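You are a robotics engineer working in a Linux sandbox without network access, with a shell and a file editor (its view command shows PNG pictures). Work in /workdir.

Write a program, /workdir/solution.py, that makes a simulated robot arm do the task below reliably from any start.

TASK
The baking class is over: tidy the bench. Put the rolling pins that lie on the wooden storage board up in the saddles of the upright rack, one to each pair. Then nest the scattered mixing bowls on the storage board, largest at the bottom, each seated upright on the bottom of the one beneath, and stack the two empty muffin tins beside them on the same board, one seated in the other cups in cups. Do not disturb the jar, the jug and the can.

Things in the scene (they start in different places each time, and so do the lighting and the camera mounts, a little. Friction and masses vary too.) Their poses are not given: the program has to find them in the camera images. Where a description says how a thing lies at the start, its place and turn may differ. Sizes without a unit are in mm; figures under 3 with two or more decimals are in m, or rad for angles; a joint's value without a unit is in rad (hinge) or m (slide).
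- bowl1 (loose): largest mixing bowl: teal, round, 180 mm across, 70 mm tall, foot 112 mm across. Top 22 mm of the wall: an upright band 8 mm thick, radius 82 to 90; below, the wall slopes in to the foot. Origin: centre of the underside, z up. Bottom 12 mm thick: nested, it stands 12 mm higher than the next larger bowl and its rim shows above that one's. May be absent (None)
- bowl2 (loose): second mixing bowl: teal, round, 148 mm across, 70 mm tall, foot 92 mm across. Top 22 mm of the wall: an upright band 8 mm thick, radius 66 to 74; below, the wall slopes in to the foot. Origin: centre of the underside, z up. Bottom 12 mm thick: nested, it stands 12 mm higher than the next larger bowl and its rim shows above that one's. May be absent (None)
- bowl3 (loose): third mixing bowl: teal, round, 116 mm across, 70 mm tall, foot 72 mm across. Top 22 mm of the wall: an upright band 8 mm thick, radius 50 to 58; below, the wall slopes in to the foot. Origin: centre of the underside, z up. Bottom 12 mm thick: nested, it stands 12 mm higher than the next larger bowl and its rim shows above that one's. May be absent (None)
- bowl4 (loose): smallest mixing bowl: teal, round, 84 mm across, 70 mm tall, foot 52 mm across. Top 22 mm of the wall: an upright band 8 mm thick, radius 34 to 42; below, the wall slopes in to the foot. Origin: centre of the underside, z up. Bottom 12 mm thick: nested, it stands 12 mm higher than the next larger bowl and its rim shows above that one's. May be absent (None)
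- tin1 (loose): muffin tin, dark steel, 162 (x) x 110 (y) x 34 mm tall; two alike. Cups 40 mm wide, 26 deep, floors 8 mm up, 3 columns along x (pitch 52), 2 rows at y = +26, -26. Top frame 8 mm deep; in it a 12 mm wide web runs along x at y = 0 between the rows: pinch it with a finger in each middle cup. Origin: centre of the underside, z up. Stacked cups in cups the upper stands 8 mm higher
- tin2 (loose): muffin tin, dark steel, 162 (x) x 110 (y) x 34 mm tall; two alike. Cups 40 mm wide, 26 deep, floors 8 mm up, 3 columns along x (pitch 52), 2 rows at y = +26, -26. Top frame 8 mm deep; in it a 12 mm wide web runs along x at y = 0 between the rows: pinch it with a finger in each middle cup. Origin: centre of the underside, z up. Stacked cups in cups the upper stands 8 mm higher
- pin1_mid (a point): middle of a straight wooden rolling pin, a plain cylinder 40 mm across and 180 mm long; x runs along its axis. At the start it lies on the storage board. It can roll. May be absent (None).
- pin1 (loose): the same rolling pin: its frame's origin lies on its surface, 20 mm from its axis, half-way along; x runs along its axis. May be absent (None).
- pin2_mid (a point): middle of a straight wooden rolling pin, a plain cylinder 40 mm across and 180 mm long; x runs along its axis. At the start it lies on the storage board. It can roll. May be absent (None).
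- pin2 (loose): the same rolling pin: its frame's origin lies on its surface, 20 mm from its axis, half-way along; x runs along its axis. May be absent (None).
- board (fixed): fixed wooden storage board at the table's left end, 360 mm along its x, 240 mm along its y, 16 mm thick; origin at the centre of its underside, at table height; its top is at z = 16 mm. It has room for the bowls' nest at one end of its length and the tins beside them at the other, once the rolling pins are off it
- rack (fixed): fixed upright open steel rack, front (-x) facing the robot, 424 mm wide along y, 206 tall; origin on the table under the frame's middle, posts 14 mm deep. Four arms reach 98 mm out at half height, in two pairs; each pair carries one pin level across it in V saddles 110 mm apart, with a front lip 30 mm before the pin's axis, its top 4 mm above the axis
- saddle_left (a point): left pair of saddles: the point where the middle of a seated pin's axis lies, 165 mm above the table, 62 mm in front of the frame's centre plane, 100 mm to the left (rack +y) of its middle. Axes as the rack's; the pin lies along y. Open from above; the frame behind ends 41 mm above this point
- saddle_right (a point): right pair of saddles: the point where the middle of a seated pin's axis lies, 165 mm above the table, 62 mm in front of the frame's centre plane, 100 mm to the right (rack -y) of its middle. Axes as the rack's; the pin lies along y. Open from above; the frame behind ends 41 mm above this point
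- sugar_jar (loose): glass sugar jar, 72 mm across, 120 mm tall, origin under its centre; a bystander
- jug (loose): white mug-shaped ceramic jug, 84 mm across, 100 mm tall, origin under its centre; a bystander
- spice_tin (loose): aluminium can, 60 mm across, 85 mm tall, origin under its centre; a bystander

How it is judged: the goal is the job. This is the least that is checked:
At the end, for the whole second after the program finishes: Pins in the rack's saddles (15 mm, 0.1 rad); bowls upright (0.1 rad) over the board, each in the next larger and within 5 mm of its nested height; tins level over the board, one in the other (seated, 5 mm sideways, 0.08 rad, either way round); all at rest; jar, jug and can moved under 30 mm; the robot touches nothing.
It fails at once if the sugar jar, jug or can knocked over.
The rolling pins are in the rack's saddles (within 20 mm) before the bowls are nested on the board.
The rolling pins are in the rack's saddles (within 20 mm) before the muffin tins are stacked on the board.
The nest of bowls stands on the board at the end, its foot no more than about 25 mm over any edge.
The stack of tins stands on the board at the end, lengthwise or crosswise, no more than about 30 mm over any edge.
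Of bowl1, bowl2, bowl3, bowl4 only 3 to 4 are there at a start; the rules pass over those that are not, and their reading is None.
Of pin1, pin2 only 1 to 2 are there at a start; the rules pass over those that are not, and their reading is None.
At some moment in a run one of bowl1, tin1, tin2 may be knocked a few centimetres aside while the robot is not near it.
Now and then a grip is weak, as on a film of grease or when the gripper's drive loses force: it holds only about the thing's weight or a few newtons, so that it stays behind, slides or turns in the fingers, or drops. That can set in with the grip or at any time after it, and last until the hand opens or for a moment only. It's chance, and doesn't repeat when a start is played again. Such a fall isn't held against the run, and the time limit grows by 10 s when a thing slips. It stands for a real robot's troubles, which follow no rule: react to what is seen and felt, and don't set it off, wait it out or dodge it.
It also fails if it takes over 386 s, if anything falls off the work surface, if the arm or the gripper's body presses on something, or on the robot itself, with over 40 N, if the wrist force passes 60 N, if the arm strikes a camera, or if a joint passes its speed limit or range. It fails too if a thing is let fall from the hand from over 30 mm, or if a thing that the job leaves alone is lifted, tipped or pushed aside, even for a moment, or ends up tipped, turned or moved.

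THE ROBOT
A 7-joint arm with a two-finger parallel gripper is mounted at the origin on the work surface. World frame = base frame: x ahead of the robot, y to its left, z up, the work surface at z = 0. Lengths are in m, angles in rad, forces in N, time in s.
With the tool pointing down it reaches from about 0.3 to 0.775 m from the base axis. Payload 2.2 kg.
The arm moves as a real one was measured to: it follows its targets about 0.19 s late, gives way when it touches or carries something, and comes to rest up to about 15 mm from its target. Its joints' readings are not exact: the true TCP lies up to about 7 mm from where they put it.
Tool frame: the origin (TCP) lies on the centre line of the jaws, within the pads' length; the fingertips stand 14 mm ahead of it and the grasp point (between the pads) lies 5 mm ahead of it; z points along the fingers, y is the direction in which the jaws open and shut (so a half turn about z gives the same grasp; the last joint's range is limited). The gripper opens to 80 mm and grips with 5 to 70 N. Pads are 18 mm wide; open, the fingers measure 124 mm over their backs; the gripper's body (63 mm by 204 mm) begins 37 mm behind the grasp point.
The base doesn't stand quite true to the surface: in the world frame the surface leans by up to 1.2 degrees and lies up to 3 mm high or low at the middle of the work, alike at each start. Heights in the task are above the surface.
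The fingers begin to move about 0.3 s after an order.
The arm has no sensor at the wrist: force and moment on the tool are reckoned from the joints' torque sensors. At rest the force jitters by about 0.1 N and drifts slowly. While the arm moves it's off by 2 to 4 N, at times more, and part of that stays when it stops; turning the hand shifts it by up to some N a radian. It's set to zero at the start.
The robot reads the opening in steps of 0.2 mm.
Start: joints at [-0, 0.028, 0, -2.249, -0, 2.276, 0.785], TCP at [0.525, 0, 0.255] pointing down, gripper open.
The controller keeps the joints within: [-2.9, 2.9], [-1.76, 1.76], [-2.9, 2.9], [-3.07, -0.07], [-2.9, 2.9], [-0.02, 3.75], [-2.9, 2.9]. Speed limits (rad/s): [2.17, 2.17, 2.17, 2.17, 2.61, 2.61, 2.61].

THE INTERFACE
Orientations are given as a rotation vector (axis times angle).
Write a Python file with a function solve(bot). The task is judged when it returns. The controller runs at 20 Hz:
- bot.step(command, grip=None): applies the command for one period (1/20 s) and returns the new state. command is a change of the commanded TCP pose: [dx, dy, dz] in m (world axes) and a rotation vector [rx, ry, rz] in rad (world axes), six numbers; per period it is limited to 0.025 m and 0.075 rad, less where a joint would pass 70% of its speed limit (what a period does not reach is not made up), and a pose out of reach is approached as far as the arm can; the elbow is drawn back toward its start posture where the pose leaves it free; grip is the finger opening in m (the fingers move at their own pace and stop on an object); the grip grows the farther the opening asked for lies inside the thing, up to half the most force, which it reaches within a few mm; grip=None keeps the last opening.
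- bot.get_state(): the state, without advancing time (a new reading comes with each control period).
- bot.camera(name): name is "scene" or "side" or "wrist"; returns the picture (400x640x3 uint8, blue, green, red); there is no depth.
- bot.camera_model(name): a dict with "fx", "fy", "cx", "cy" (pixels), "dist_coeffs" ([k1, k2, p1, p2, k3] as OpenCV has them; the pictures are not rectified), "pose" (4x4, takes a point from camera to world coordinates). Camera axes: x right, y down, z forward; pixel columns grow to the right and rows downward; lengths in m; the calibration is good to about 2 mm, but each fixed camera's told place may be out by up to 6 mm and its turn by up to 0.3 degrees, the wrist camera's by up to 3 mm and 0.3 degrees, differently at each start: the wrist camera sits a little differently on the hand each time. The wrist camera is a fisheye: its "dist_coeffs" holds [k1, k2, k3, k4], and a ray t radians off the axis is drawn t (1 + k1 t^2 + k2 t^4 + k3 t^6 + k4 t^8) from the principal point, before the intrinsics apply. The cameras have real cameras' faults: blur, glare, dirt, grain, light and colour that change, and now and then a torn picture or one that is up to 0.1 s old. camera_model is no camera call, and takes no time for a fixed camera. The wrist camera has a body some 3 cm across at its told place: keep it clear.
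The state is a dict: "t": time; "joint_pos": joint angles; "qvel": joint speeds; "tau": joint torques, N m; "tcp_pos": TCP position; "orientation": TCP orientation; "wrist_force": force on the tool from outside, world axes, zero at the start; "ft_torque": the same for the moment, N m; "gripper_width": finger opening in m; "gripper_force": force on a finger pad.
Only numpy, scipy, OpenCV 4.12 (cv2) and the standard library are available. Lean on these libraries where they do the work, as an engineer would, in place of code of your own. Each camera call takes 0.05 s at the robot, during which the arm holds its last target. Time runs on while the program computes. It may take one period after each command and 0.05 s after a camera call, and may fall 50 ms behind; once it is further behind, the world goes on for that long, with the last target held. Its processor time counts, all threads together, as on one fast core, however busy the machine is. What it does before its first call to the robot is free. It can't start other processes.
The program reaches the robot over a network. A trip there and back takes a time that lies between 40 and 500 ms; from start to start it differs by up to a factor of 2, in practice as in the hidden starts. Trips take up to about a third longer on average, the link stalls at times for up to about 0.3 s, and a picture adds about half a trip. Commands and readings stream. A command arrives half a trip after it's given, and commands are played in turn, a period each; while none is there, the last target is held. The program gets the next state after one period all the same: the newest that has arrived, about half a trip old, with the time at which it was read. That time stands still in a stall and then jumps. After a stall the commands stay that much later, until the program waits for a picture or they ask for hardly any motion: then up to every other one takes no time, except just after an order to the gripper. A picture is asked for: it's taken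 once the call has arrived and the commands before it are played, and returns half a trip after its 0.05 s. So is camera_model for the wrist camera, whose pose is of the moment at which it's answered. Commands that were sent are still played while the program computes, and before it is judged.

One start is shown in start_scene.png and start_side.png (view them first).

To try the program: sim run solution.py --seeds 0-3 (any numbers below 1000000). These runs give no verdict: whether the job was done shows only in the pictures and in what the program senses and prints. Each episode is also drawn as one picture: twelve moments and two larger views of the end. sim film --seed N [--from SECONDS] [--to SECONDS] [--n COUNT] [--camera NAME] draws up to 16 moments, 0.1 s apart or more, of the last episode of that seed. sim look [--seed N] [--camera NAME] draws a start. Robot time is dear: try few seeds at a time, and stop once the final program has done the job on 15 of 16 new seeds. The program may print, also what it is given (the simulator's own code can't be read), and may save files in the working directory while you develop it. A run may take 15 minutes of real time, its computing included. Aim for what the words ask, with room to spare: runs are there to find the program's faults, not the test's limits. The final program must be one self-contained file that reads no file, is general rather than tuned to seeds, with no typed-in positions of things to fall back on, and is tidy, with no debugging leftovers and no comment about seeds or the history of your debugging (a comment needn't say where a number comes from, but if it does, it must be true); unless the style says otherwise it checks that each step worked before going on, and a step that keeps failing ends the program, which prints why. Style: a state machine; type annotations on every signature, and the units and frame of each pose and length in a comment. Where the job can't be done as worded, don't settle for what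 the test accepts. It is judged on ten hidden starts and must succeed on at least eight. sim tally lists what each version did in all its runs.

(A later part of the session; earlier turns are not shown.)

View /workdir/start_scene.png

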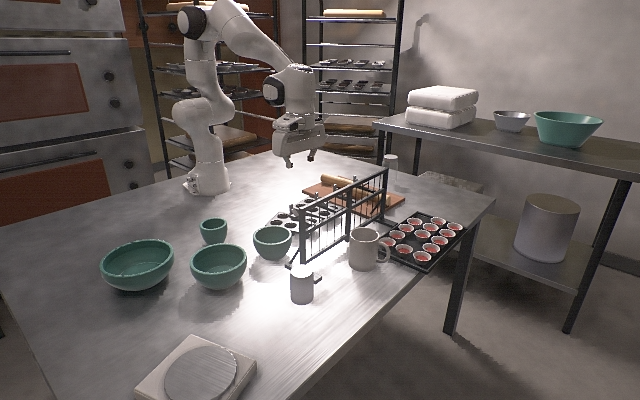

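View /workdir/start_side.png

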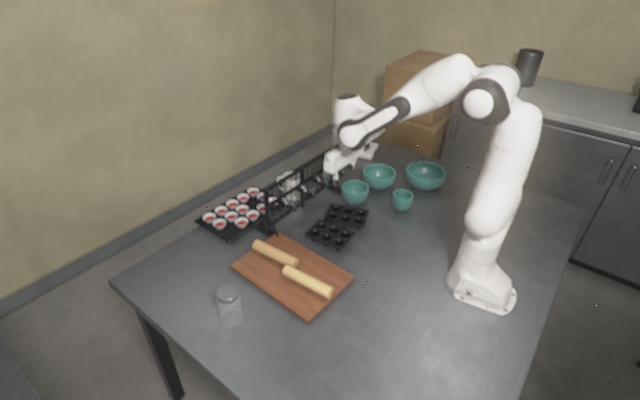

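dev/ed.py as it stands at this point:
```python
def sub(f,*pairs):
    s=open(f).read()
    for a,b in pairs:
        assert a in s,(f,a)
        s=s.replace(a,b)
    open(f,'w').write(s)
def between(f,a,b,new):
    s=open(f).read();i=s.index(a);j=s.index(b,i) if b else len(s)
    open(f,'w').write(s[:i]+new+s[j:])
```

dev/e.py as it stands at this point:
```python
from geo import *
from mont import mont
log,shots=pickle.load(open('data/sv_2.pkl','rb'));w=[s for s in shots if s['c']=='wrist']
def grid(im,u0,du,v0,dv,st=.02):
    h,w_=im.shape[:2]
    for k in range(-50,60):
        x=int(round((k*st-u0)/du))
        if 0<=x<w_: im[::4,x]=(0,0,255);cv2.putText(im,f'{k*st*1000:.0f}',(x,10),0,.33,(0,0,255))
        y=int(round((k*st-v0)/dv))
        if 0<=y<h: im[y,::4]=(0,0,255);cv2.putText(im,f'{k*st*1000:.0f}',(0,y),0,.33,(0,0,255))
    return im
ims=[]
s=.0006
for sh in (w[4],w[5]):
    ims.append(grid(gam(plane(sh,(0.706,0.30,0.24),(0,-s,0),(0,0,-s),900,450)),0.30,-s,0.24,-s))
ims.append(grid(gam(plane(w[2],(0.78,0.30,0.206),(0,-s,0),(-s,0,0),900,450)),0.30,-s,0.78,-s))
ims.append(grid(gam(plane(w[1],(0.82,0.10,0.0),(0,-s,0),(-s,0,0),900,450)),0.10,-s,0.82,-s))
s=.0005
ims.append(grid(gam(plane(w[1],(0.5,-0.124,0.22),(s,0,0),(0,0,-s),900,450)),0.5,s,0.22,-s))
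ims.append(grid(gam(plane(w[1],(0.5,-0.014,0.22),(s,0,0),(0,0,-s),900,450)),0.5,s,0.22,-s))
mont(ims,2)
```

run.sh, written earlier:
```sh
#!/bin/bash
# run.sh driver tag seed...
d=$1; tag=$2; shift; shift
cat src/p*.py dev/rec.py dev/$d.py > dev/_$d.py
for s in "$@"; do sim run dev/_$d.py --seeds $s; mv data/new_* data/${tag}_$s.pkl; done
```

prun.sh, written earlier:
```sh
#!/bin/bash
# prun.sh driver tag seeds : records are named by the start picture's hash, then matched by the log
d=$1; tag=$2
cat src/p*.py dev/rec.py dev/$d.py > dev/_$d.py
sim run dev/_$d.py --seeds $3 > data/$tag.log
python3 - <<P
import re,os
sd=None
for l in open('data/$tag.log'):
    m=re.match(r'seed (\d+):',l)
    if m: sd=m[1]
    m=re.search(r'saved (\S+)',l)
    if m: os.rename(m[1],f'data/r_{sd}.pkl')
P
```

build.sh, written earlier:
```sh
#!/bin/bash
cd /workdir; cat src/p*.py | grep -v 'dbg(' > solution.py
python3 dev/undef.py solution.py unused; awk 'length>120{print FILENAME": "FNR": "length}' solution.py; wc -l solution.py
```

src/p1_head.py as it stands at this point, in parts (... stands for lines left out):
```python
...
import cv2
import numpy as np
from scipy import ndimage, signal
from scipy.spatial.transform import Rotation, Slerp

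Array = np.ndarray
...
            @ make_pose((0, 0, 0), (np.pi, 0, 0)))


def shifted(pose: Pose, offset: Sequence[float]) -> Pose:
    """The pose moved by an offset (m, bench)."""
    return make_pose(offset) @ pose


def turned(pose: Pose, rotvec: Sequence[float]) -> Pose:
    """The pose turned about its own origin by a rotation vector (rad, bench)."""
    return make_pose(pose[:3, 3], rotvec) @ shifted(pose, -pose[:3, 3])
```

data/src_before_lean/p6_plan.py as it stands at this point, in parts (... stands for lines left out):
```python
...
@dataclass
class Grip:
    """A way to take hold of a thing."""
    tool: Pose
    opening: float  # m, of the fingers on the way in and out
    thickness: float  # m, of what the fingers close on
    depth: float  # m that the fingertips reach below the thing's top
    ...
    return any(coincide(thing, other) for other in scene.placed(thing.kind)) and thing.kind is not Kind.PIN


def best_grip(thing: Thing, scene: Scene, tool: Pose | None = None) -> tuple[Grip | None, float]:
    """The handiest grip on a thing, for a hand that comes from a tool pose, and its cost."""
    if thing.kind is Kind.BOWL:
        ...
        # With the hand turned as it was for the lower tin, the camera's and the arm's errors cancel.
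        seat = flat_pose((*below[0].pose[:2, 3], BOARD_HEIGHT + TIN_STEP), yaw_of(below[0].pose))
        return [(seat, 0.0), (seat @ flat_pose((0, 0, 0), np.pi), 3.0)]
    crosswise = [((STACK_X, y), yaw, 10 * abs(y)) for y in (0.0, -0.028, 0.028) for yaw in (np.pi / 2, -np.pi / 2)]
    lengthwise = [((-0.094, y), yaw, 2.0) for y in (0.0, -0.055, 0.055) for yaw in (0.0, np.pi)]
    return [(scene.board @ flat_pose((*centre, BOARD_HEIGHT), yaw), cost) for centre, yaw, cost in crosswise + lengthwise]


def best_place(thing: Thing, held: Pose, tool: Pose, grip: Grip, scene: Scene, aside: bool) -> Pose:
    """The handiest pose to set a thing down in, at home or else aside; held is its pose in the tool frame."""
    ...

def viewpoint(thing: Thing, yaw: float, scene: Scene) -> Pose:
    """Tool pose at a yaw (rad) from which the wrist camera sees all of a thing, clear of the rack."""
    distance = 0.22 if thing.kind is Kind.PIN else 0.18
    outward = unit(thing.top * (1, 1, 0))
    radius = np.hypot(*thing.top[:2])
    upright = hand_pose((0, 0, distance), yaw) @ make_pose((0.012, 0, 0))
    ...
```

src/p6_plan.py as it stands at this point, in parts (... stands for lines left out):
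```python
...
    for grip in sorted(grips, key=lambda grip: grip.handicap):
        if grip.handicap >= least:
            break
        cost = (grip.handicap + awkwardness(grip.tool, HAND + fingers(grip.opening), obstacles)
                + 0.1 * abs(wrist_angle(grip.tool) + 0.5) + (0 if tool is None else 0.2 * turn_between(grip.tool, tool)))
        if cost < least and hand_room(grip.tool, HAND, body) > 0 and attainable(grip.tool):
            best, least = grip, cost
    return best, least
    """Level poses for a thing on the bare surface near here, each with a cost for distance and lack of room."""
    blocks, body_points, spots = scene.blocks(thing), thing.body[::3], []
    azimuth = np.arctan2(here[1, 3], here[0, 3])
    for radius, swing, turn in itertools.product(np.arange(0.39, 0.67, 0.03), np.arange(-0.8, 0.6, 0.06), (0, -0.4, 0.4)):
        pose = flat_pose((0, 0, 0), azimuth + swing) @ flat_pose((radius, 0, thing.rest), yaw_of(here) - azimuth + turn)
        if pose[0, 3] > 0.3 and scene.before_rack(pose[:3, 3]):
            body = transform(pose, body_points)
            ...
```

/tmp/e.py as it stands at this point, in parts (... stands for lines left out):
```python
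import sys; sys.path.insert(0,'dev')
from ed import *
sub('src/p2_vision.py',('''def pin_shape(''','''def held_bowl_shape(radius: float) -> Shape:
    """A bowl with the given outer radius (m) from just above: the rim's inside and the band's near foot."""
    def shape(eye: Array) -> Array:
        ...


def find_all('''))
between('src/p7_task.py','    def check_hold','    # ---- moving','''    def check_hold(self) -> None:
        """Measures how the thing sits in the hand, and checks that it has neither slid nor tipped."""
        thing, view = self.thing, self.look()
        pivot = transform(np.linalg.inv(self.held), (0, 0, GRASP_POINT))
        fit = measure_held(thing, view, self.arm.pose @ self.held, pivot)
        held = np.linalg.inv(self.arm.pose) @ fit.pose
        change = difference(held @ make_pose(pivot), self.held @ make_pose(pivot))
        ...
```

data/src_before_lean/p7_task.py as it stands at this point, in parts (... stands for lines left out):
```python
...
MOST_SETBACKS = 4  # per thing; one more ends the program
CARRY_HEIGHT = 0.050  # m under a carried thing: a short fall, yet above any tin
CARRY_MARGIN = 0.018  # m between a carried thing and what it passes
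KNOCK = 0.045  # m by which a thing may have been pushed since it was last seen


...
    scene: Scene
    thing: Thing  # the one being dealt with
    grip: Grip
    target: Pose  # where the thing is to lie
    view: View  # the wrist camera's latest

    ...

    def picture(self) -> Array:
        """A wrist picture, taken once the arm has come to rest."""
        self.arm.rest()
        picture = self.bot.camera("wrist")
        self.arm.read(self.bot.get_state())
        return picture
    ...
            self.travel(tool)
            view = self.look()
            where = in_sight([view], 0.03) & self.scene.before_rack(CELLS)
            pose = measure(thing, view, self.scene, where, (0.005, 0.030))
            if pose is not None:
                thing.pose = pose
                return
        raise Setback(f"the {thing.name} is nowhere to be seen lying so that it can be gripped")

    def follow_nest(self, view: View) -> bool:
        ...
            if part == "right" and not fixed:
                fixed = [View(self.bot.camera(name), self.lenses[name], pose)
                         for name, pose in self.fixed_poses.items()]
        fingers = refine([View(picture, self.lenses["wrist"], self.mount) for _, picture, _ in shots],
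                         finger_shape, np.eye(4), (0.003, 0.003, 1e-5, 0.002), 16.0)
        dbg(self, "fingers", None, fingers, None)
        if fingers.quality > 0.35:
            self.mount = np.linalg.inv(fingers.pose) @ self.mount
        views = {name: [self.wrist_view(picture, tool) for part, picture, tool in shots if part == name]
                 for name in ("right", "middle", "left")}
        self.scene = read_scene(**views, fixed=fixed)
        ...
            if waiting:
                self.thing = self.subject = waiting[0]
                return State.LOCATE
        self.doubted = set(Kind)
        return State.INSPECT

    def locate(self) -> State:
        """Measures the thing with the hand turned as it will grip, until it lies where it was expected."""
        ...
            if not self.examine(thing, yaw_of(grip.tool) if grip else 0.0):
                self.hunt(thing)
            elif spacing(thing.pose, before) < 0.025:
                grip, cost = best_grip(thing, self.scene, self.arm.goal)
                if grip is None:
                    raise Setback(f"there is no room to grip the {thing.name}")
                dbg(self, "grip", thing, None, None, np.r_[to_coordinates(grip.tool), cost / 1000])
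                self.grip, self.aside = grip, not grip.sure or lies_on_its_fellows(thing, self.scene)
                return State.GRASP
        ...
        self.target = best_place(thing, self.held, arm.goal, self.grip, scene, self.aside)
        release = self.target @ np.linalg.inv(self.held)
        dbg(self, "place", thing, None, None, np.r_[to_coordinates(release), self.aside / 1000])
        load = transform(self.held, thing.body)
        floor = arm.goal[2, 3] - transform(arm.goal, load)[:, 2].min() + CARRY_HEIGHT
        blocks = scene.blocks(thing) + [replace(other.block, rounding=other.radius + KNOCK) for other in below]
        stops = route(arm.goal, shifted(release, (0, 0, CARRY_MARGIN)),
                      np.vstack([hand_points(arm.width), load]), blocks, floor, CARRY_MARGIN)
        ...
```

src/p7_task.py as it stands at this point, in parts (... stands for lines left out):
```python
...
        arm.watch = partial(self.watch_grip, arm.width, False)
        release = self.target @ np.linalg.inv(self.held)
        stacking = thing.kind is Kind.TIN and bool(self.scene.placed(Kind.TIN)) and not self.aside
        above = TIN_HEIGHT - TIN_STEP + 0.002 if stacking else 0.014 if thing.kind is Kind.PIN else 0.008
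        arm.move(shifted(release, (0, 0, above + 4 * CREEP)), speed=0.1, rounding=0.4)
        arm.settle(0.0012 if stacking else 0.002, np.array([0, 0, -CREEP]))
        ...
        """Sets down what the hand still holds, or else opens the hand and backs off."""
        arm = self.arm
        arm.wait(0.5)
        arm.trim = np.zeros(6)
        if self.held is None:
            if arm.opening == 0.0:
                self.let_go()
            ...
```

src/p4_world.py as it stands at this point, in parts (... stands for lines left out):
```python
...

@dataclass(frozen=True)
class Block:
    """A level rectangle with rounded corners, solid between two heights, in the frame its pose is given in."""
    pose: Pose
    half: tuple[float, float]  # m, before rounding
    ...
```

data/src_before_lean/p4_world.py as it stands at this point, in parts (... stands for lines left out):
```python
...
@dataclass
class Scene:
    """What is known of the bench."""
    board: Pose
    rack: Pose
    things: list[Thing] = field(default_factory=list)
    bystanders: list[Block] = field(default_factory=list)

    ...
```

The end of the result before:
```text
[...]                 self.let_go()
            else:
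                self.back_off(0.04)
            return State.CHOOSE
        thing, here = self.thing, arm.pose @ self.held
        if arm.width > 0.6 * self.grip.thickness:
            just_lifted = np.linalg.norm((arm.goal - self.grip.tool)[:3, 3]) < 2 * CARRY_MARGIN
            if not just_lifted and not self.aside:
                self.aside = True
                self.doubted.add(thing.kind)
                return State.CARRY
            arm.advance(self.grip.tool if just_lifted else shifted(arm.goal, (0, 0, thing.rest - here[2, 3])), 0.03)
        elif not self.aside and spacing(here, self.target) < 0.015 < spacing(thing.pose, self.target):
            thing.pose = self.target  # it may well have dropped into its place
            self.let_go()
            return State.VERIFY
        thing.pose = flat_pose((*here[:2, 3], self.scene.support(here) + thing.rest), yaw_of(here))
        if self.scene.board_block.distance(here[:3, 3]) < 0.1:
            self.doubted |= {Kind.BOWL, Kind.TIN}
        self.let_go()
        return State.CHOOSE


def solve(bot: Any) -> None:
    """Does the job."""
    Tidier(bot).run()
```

```bash
cd /workdir && export OMP_NUM_THREADS=1 OPENBLAS_NUM_THREADS=1; cat > /tmp/e.py <<'E'
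import sys; sys.path.insert(0,'dev')
from ed import *
sub('src/p1_head.py',("import Rotation, Slerp","import Rotation"))
sub('src/p6_plan.py',
('''    tool: Pose
    opening''','''    tool: Pose  # tool to bench, as the fingers close
    opening'''),
('''        cost = (grip.handicap + awkwardness(grip.tool, HAND + fingers(grip.opening), obstacles)
                + 0.1 * abs(wrist_angle(grip.tool) + 0.5) + (0 if tool is None else 0.2 * turn_between(grip.tool, tool)))
''','''        cost = grip.handicap + awkwardness(grip.tool, HAND + fingers(grip.opening), obstacles)
        cost += 0.1 * abs(wrist_angle(grip.tool) + 0.5) + (0 if tool is None else 0.2 * turn_between(grip.tool, tool))
'''),
('''    for radius, swing, turn in itertools.product(np.arange(0.39, 0.67, 0.03), np.arange(-0.8, 0.6, 0.06), (0, -0.4, 0.4)):
''','''    radii, swings = np.arange(0.39, 0.67, 0.03), np.arange(-0.8, 0.6, 0.06)  # m from, and rad about, the base axis
    for radius, swing, turn in itertools.product(radii, swings, (0.0, -0.4, 0.4)):
'''),
('''    return [(scene.board @ flat_pose((*centre, BOARD_HEIGHT), yaw), cost) for centre, yaw, cost in crosswise + lengthwise]
''','''    return [(scene.board @ flat_pose((*centre, BOARD_HEIGHT), yaw), cost)
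            for centre, yaw, cost in crosswise + lengthwise]
'''),
('''    crosswise = [(''','''    # Centre (m, board frame), yaw (rad, board frame) and cost.
    crosswise = [('''),
('''    distance = 0.22 if thing.kind is Kind.PIN else 0.18
''','''    distance = 0.22 if thing.kind is Kind.PIN else 0.18  # m from the TCP to the thing's top
'''))
sub('src/p7_task.py',
('''        self.arm.rest()
        picture =''','''        self.arm.settle(0.012)
        picture ='''),
('''        arm.trim = np.zeros(6)
''',''),
('''            pose = measure(thing, view, self.scene, where, (0.005, 0.030))
            if pose is not None:
''','''            pose = measure(thing, view, self.scene, where, (0.005, 0.030))
            if pose is None and thing.kind is Kind.PIN:  # it may lie across the rack's arms
                pose = measure(thing, view, self.scene, where, (SADDLES[0][2] - PIN_RADIUS,))
            if pose is not None:
'''),
('''        fingers = refine([View(picture, self.lenses["wrist"], self.mount) for _, picture, _ in shots],
                         finger_shape, np.eye(4), (0.003, 0.003, 1e-5, 0.002), 16.0)
        dbg(self, "fingers", None, fingers, None)
        if fingers.quality > 0.35:
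            self.mount = np.linalg.inv(fingers.pose) @ self.mount
''','''        fit = refine([View(picture, self.lenses["wrist"], self.mount) for _, picture, _ in shots],
                     finger_shape, np.eye(4), (0.003, 0.003, 1e-5, 0.002), 16.0)
        dbg(self, "fingers", None, fit, None)
        if fit.quality > 0.35:
            self.mount = np.linalg.inv(fit.pose) @ self.mount
'''),
("grip, cost = best_grip(thing, self.scene, self.arm.goal)","grip, _ = best_grip(thing, self.scene, self.arm.goal)"),
("np.r_[to_coordinates(grip.tool), cost / 1000]","np.r_[to_coordinates(grip.tool), _ / 1000]"),
('''        self.doubted = set(Kind)
        return State.INSPECT
''','''        self.doubted = set(Kind)
        return State.INSPECT if self.arm.time < LAST_LOOK else State.DONE
'''),
('''KNOCK = 0.045''','''LAST_LOOK = 372.0  # s after which there is no time left to look over the finished work once more
KNOCK = 0.045'''),
("    target: Pose  # where the thing is to lie","    target: Pose  # own frame to bench: where the thing is to lie"),
('''        above = TIN_HEIGHT - TIN_STEP + 0.002''','''        # m above its place at which the thing has to be lined up
        above = TIN_HEIGHT - TIN_STEP + 0.002'''),
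('''        floor = arm.goal[2, 3] - transform(arm.goal, load)[:, 2].min() + CARRY_HEIGHT
''','''        floor = arm.goal[2, 3] - transform(arm.goal, load)[:, 2].min() + CARRY_HEIGHT  # m, of the TCP
'''),
("        load = transform(self.held, thing.body)\n","        load = transform(self.held, thing.body)  # m, tool frame\n"),
("        pivot = transform(np.linalg.inv(self.held), (0, 0, GRASP_POINT))\n","        pivot = transform(np.linalg.inv(self.held), (0, 0, GRASP_POINT))  # m, own frame\n"))
sub('src/p4_world.py',
('''    pose: Pose
    half:''','''    pose: Pose  # own frame to bench or tool frame; only x, y and yaw count
    half:'''),
('''"""A level rectangle with rounded corners, solid between two heights, in the frame its pose is given in."""''','''"""A level rectangle with rounded corners, solid between two heights of its parent frame."""'''),
('''    pose: Pose
    radius''','''    pose: Pose  # own frame to bench
    radius'''),
('''    board: Pose
    rack: Pose
''','''    board: Pose  # own frame to bench
    rack: Pose  # own frame to bench
'''))
sub('src/p2_vision.py',('''    pose: Pose
    quality''','''    pose: Pose  # own frame to the frame that the views are posed in
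    quality'''))
E
python3 /tmp/e.py; dev/build.sh; cat dev/full.py > dev/inj.py; cat >> dev/inj.py <<'E'
_step=Rec.step;DROPPED=set();OPEN=[False]
def _inj(s,c,g=None):
    t=ME[0] if ME else None
    if g!=0: OPEN[0]=False
    if t and t.held is not None and g==0 and not OPEN[0] and t.thing.name not in DROPPED and not t.aside:
        p=(t.arm.pose@t.held)[:3,3];k=t.thing.kind
        tins=[x for x in t.scene.all_of(Kind.TIN)]
        if (k is Kind.PIN and p[2]>0.075) or (k is Kind.BOWL and t.thing.radius!=.074 and min(x.block.distance(p) for x in tins)<0.085) and p[2]>0.04 or (k is Kind.TIN and p[1]>0.16 and p[2]>.04):
            OPEN[0]=True;DROPPED.add(t.thing.name);print('   INJECT',t.thing.name,round(t.arm.time,1),(p*1e3).round())
    return _step(s,c,t.grip.thickness+.004 if OPEN[0] else g)
Rec.step=_inj
E
dev/prun.sh inj j1 8,15; cut -c1-150 data/j1.log | grep -v "found [0-9tp][0-9i]\|byst\| place [0-9pt]\| lined \| nest \| down \| closed "
```

```text
unused {'annotations', 'Pose', 'Shape', 'Iterable', 'Sequence', 'solve', 'Any'}
1714 solution.py
seed 8: stopped at 370.66 s: the program stopped with an error, or used up its computing time (370.66 s, 16.01 s of it while the program computed)
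  peaks (forces smoothed over 0.04 s; joint_speed as a share of its limit): {'wrist_N': 8.16, 'joint_speed': 0.53}
  printed:
       13.7 fingers  (-0.2,-1.1,-0.2) yaw 0.004 tilt 0.000 q 0.67 s 6.00
       21.8 measure pin (383.6,361.6,38.3) yaw 3.037 tilt 0.062 q 0.92 s 1.00
       21.8 grip pin [382.6 361.6 41.0 0.0 0.2 3037.1 0.1]
       29.8 hold pin (384.5,362.5,51.6) yaw 3.037 tilt 0.013 q 0.76 s 0.40 [-0.0 -0.1 -1.8 -0.0 -8.3 2.7]
       INJECT pin 31.3 [437. 187.  76.]
     31.8 s  CARRY failed: the pin slipped in the fingers
     32.3 s  CARRY failed: there is no room to set the pin down
       42.8 measure pin (539.3,48.7,19.4) yaw 2.565 tilt 0.007 q 0.70 s 1.00
       46.8 measure pin (532.6,54.4,24.5) yaw 2.568 tilt 0.074 q 0.85 s 1.00
       46.8 grip pin [520.2 62.6 25.2 0.0 0.0 2565.6 9.7]
       55.3 hold pin (534.9,55.0,35.1) yaw 2.562 tilt 0.009 q 0.86 s 0.32 [-0.6 -0.2 -1.8 0.1 9.9 2.8]
       59.2 hold pin (652.3,140.4,205.6) yaw 1.552 tilt 0.340 q 0.90 s 0.32 [-0.1 -0.2 0.5 -0.0 -10.8 -1.0]
       67.3 measure pin (652.9,139.6,166.1) yaw 1.560 tilt 0.013 q 0.89 s 1.00
     67.3 s  the pin is in place
       70.2 measure pin (652.8,138.4,167.4) yaw 1.563 tilt 0.005 q 0.95 s 1.00
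       74.1 measure 180 mm (620.3,-355.8,0.6) yaw 0.000 tilt 0.004 q 0.88 s 1.00
       74.1 grip 180 mm [559.4 -294.9 66.5 -0.6 -0.2 785.4 0.0]
       83.5 hold 180 mm (626.3,-351.9,11.5) yaw 0.075 tilt 0.005 q 0.64 s 0.33 [-0.1 -1.6 0.3 4.7 -3.4 -75.1]
       INJECT 180 mm bowl 85.8 [ 533. -173.  134.]
     86.4 s  CARRY failed: the 180 mm bowl slipped in the fingers
       90.4 hold 180 mm (535.7,-390.9,50.6) yaw -0.015 tilt 0.015 q 0.04 s 0.33 [-0.0 -0.1 -0.0 0.1 0.1 4.3]
       98.2 unseen 180 mm
       98.8 unseen 180 mm
       101.1 measure 180 mm (496.1,-77.2,33.2) yaw -0.000 tilt 0.050 q 0.59 s 0.81
       103.9 measure 180 mm (497.8,-71.3,34.8) yaw -0.000 tilt 0.008 q 0.88 s 1.00
       103.9 grip 180 mm [414.3 -49.1 100.2 0.9 -7.5 1309.0 0.0]
       111.4 hold 180 mm (496.6,-77.3,48.8) yaw -0.061 tilt 0.009 q 0.76 s 0.32 [-0.2 -0.4 0.0 3.0 -3.7 62.3]
       115.4 hold 180 mm (575.0,371.5,45.7) yaw -0.003 tilt 0.017 q 0.79 s 0.32 [-0.0 -0.0 0.1 4.5 -8.6 6.5]
       123.0 measure 180 mm (574.7,374.4,17.0) yaw 0.000 tilt 0.013 q 0.92 s 1.00
    123.0 s  the 180 mm bowl is in place
       124.3 measure 180 mm (574.6,374.4,16.9) yaw 0.000 tilt 0.012 q 0.92 s 1.00
       128.6 measure 148 mm (309.6,-354.9,0.5) yaw -0.000 tilt 0.012 q 0.85 s 1.00
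       128.6 grip 148 mm [275.2 -294.2 73.6 -0.2 0.8 523.6 0.0]
       136.1 hold 148 mm (319.4,-349.8,15.5) yaw 0.161 tilt 0.023 q 0.74 s 0.42 [0.2 -1.2 0.2 -7.4 -19.8 -146.4]
       141.9 hold 148 mm (575.4,368.6,99.3) yaw 0.530 tilt 0.023 q 0.84 s 0.41 [-0.0 -0.1 -0.2 0.1 -7.1 2.1]
       149.9 measure 148 mm (575.6,374.6,30.5) yaw 0.000 tilt 0.014 q 0.91 s 1.00
    149.9 s  the 148 mm bowl is in place
       153.7 measure 116 mm (387.9,-198.1,0.0) yaw -0.000 tilt 0.016 q 0.87 s 1.00
       153.7 grip 116 mm [350.4 -159.1 73.4 -0.5 0.5 785.3 0.0]
       161.1 hold 116 mm (389.3,-197.5,15.6) yaw -0.007 tilt 0.006 q 0.60 s 0.61 [-0.1 -1.0 0.6 1.0 -11.0 8.7]
       INJECT 116 mm bowl 162.2 [ 401. -171.   45.]
    162.8 s  CARRY failed: the 116 mm bowl slipped in the fingers
       166.0 hold 116 mm (398.5,-201.3,52.2) yaw -0.109 tilt 0.007 q 0.02 s 0.61 [-0.1 0.0 -0.1 -0.5 0.1 5.2]
       175.5 measure 148 mm (575.5,374.4,30.4) yaw 0.000 tilt 0.010 q 0.90 s 1.00
       179.3 unseen 116 mm
       180.1 unseen 116 mm
       182.3 unseen 116 mm
       184.2 unseen 116 mm
       186.9 measure 116 mm (519.4,55.7,29.2) yaw -0.000 tilt 0.031 q 0.56 s 1.00
       189.9 measure 116 mm (527.0,77.0,28.2) yaw -0.001 tilt 0.063 q 0.51 s 1.00
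       189.9 grip 116 mm [473.0 86.8 100.5 57.5 -25.1 1308.9 0.0]
       200.7 measure 116 mm (524.3,76.5,30.3) yaw 0.000 tilt 0.034 q 0.59 s 1.00
       200.7 grip 116 mm [474.6 89.8 105.1 8.2 32.5 1309.0 0.0]
       210.9 measure 116 mm (517.4,66.1,14.5) yaw -0.003 tilt 0.114 q 0.74 s 1.00
       210.9 grip 116 mm [467.0 73.8 89.6 -103.3 47.9 1570.7 0.0]
       218.3 hold 116 mm (521.7,65.6,30.0) yaw 3.126 tilt 0.115 q 0.34 s 0.61 [-0.1 -0.3 0.0 3.7 2.1 13.1]
       222.0 hold 116 mm (578.9,372.1,115.9) yaw -3.131 tilt 0.019 q 0.32 s 0.61 [0.0 -0.1 -0.0 1.0 2.1 -0.0]
       232.0 measure 116 mm (573.3,368.1,42.0) yaw 0.000 tilt 0.003 q 0.90 s 1.00
    232.0 s  the 116 mm bowl is in place
       235.5 measure 84 mm  (563.4,-191.5,2.0) yaw 0.000 tilt 0.002 q 0.89 s 1.00
       235.5 grip 84 mm  [526.6 -182.2 73.5 -0.4 0.1 1309.0 0.0]
       243.9 hold 84 mm  (566.1,-192.2,16.0) yaw 0.014 tilt 0.011 q 0.55 s 0.61 [0.2 -0.6 0.3 0.5 -3.0 -13.5]
       INJECT 84 mm bowl 244.9 [ 553. -167.   42.]
    245.4 s  CARRY failed: the grip on the 84 mm bowl is weak, at 0 N
       248.3 hold 84 mm  (481.1,-176.3,50.0) yaw 0.081 tilt 0.013 q 0.03 s 0.61 [0.0 -0.0 0.0 0.1 -0.1 -0.6]
       257.6 measure 116 mm (574.0,367.7,42.2) yaw -0.000 tilt 0.004 q 0.91 s 1.00
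      File "/workdir/dev/_inj.py", line 1756, in solve
        finally: bot.save(dict(notes=NOTES,mount=t.mount,board=t.scene.board if hasattr(t,'scene') else None,rack=t.scene.rack if hasattr(t,'scene') e
                 ~~~~~~~~^^^^^^^^^^^^^^^^^^^^^^^^^^^^^^^^^^^^^^^^^^^^^^^^^^^^^^^^^^^^^^^^^^^^^^^^^^^^^^^^^^^^^^^^^^^^^^^^^^^^^^^^^^^^^^^^^^^^^^^^^^^^^
      File "/workdir/dev/_inj.py", line 1740, in save
        f=f'data/new_{int(_tm.time()*1000)}_{int(s.shots[0]["im"].sum()) if s.shots else 0}.pkl';_pk.dump(dict(log=s.log,shots=s.shots,models=s.models
                                                                                                 ~~~~~~~~^^^^^^^^^^^^^^^^^^^^^^^^^^^^^^^^^^^^^^^^^^^^^
    OSError: [Errno 27] File too large
    
       261.1 unseen 84 mm 
       261.8 unseen 84 mm 
       264.0 unseen 84 mm 
       265.8 unseen 84 mm 
       268.8 measure 84 mm  (522.7,-2.0,38.4) yaw -0.000 tilt 0.015 q 0.69 s 1.00
       271.8 measure 84 mm  (522.5,-2.1,36.4) yaw -0.001 tilt 0.091 q 0.54 s 1.00
       271.8 grip 84 mm  [486.0 4.4 109.8 -88.9 20.7 1570.8 0.1]
       279.6 hold 84 mm  (523.5,2.1,52.9) yaw -3.045 tilt 0.096 q 0.40 s 0.62 [0.3 -0.7 0.5 -2.8 -2.2 -97.9]
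       283.2 hold 84 mm  (577.7,364.9,127.6) yaw -3.117 tilt 0.020 q 0.36 s 0.60 [0.3 0.7 -0.2 -0.8 -0.2 -17.3]
       292.0 measure 84 mm  (571.1,362.3,54.8) yaw 0.000 tilt 0.008 q 0.90 s 1.00
    292.0 s  the 84 mm bowl is in place
       295.3 measure tin (480.0,-33.6,0.7) yaw 3.057 tilt 0.014 q 0.80 s 1.00
       295.3 grip tin [480.0 -33.3 34.4 -0.4 0.3 -85.3 0.1]
       303.7 hold tin (481.8,-32.7,13.7) yaw -0.079 tilt 0.021 q 0.68 s 0.48 [0.0 -0.7 -0.9 -17.1 -3.0 0.8]
       INJECT tin 305.5 [422. 161.  47.]
    306.0 s  CARRY failed: the tin slipped in the fingers
       310.0 hold tin (388.4,-29.2,50.5) yaw 0.344 tilt 0.013 q 0.03 s 0.47 [0.3 -0.2 0.3 -7.1 -9.8 1.7]
       316.8 unseen tin
       317.6 unseen tin
       319.9 measure tin (383.6,284.4,10.3) yaw 1.401 tilt 0.011 q 0.86 s 1.00
       323.4 measure tin (386.6,279.3,16.4) yaw 1.404 tilt 0.016 q 0.83 s 1.00
       323.4 grip tin [386.3 279.6 50.4 -1.1 -0.2 1403.4 0.1]
       331.6 hold tin (388.2,280.3,29.5) yaw 1.391 tilt 0.002 q 0.67 s 0.48 [0.1 -0.1 -0.7 4.5 -2.2 1.1]
       333.4 hold tin (364.9,357.9,46.6) yaw 1.621 tilt 0.007 q 0.66 s 0.48 [-0.0 -0.0 -0.0 1.3 -0.6 -0.2]
       340.4 measure tin (366.5,355.6,17.4) yaw 1.642 tilt 0.008 q 0.81 s 1.00
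    340.4 s  the tin is in place
       341.1 measure tin (366.5,355.7,17.5) yaw 1.642 tilt 0.007 q 0.82 s 1.00
       343.9 measure tin (456.1,201.7,0.8) yaw 0.071 tilt 0.002 q 0.74 s 1.00
       345.7 measure tin (456.0,201.9,0.5) yaw 0.071 tilt 0.002 q 0.79 s 1.00
       345.7 grip tin [456.1 202.0 34.3 -0.0 -0.2 3213.2 1.1]
       353.0 hold tin (458.3,201.9,14.2) yaw -3.075 tilt 0.006 q 0.65 s 0.48 [-0.2 -0.1 -0.9 8.3 -3.4 -0.1]
       356.6 hold tin (366.8,355.6,66.2) yaw 1.660 tilt 0.010 q 0.67 s 0.48 [0.1 0.1 -0.2 -0.4 -5.3 -3.4]
       364.7 measure tin (367.1,355.3,25.1) yaw 1.641 tilt 0.002 q 0.86 s 1.00
    364.7 s  the tin is in place
       365.4 measure tin (367.2,355.1,24.9) yaw 1.642 tilt 0.005 q 0.86 s 1.00
       367.6 measure 84 mm  (571.1,362.5,55.0) yaw 0.000 tilt 0.011 q 0.90 s 1.00
       370.6 measure pin (652.7,138.1,168.4) yaw 1.566 tilt 0.015 q 0.95 s 1.00
    370.6 s  the bench is tidy
seed 15: ran (168.72 s, 25.15 s of it while the program computed)
  peaks (forces smoothed over 0.04 s; joint_speed as a share of its limit): {'wrist_N': 5.2, 'joint_speed': 0.66}
  printed:
       14.0 fingers  (1.8,-3.0,-2.3) yaw 0.001 tilt 0.000 q 0.71 s 6.00
       22.2 measure pin (456.3,413.9,36.0) yaw 2.820 tilt 0.027 q 0.86 s 1.00
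       22.2 grip pin [455.7 414.0 40.8 0.1 0.2 2819.6 0.3]
       31.0 hold pin (457.9,416.4,48.6) yaw 2.819 tilt 0.010 q 0.86 s 0.27 [-0.0 0.2 -0.1 -0.1 -2.7 3.2]
       INJECT pin 32.7 [471. 221.  79.]
     33.3 s  CARRY failed: the pin slipped in the fingers
       37.9 hold pin (547.3,-163.8,119.9) yaw 1.208 tilt 0.024 q 0.11 s 0.27 [-0.0 0.2 0.0 0.1 -1.2 4.7]
       49.6 unseen pin
       50.4 unseen pin
       53.8 unseen pin
       53.8 measure pin (651.9,-636.2,164.1) yaw -0.000 tilt 0.016 q 0.64 s 1.00
       57.3 unseen pin
       58.1 unseen pin
       60.9 unseen pin
       60.9 measure pin (650.2,-635.2,163.4) yaw 0.006 tilt 0.008 q 0.63 s 0.92
       64.2 unseen pin
       64.9 unseen pin
       67.6 unseen pin
       67.6 measure pin (650.0,-634.7,163.6) yaw -0.002 tilt 0.018 q 0.62 s 0.86
       71.3 unseen pin
       72.0 unseen pin
       75.1 unseen pin
       75.1 measure pin (649.5,-630.6,167.9) yaw 0.010 tilt 0.006 q 0.63 s 0.82
     75.1 s  LOCATE failed: the pin could not be measured
       79.5 unseen pin
       80.3 unseen pin
       83.0 unseen pin
       83.0 measure pin (664.2,-631.8,166.0) yaw -0.001 tilt 0.014 q 0.64 s 0.85
       86.5 unseen pin
       87.3 unseen pin
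       90.0 unseen pin
       90.0 measure pin (648.7,-633.1,163.6) yaw 0.005 tilt 0.009 q 0.61 s 0.77
       94.1 unseen pin
       94.9 unseen pin
       97.7 unseen pin
       97.7 measure pin (648.9,-630.8,166.2) yaw 0.011 tilt 0.002 q 0.60 s 0.77
       101.9 unseen pin
       102.7 unseen pin
       105.4 unseen pin
       105.4 measure pin (649.0,-631.9,164.8) yaw 0.009 tilt 0.006 q 0.62 s 0.77
    105.4 s  LOCATE failed: the pin could not be measured
       110.1 unseen pin
       110.9 unseen pin
       113.7 unseen pin
       113.7 measure pin (648.9,-631.8,164.8) yaw 0.009 tilt 0.003 q 0.61 s 0.76
       117.5 unseen pin
       118.2 unseen pin
       121.0 unseen pin
       121.0 measure pin (649.3,-631.7,164.7) yaw 0.009 tilt 0.006 q 0.61 s 0.77
       124.6 unseen pin
       125.4 unseen pin
       128.2 unseen pin
       128.2 measure pin (664.2,-628.9,167.9) yaw 0.008 tilt 0.002 q 0.60 s 0.79
       132.7 unseen pin
       133.7 unseen pin
       136.4 unseen pin
       136.4 measure pin (665.0,-634.1,166.9) yaw 3.107 tilt 0.058 q 0.64 s 1.00
    136.4 s  LOCATE failed: the pin could not be measured
       141.4 unseen pin
       142.1 unseen pin
       144.8 unseen pin
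       144.8 measure pin (662.9,-633.8,165.3) yaw 0.007 tilt 0.004 q 0.62 s 0.93
       148.5 unseen pin
       149.2 unseen pin
       151.9 unseen pin
       151.9 measure pin (647.3,-630.7,168.0) yaw 0.008 tilt 0.009 q 0.64 s 0.82
       155.5 unseen pin
       156.3 unseen pin
       159.2 unseen pin
       159.2 measure pin (647.7,-632.9,165.6) yaw 0.003 tilt 0.012 q 0.64 s 0.81
       162.7 unseen pin
       163.4 unseen pin
       166.2 unseen pin
       166.2 measure pin (662.4,-630.7,167.9) yaw -0.004 tilt 0.018 q 0.63 s 0.85
    166.2 s  LOCATE failed: the pin could not be measured
    166.2 s  giving up, as that keeps failing
    saved data/new_1799236004121_80539428.pkl
seed 8 drawn, picture: /workdir/pics/film_51_8.png
seed 15 drawn, picture: /workdir/pics/film_51_15.png
2 run
```

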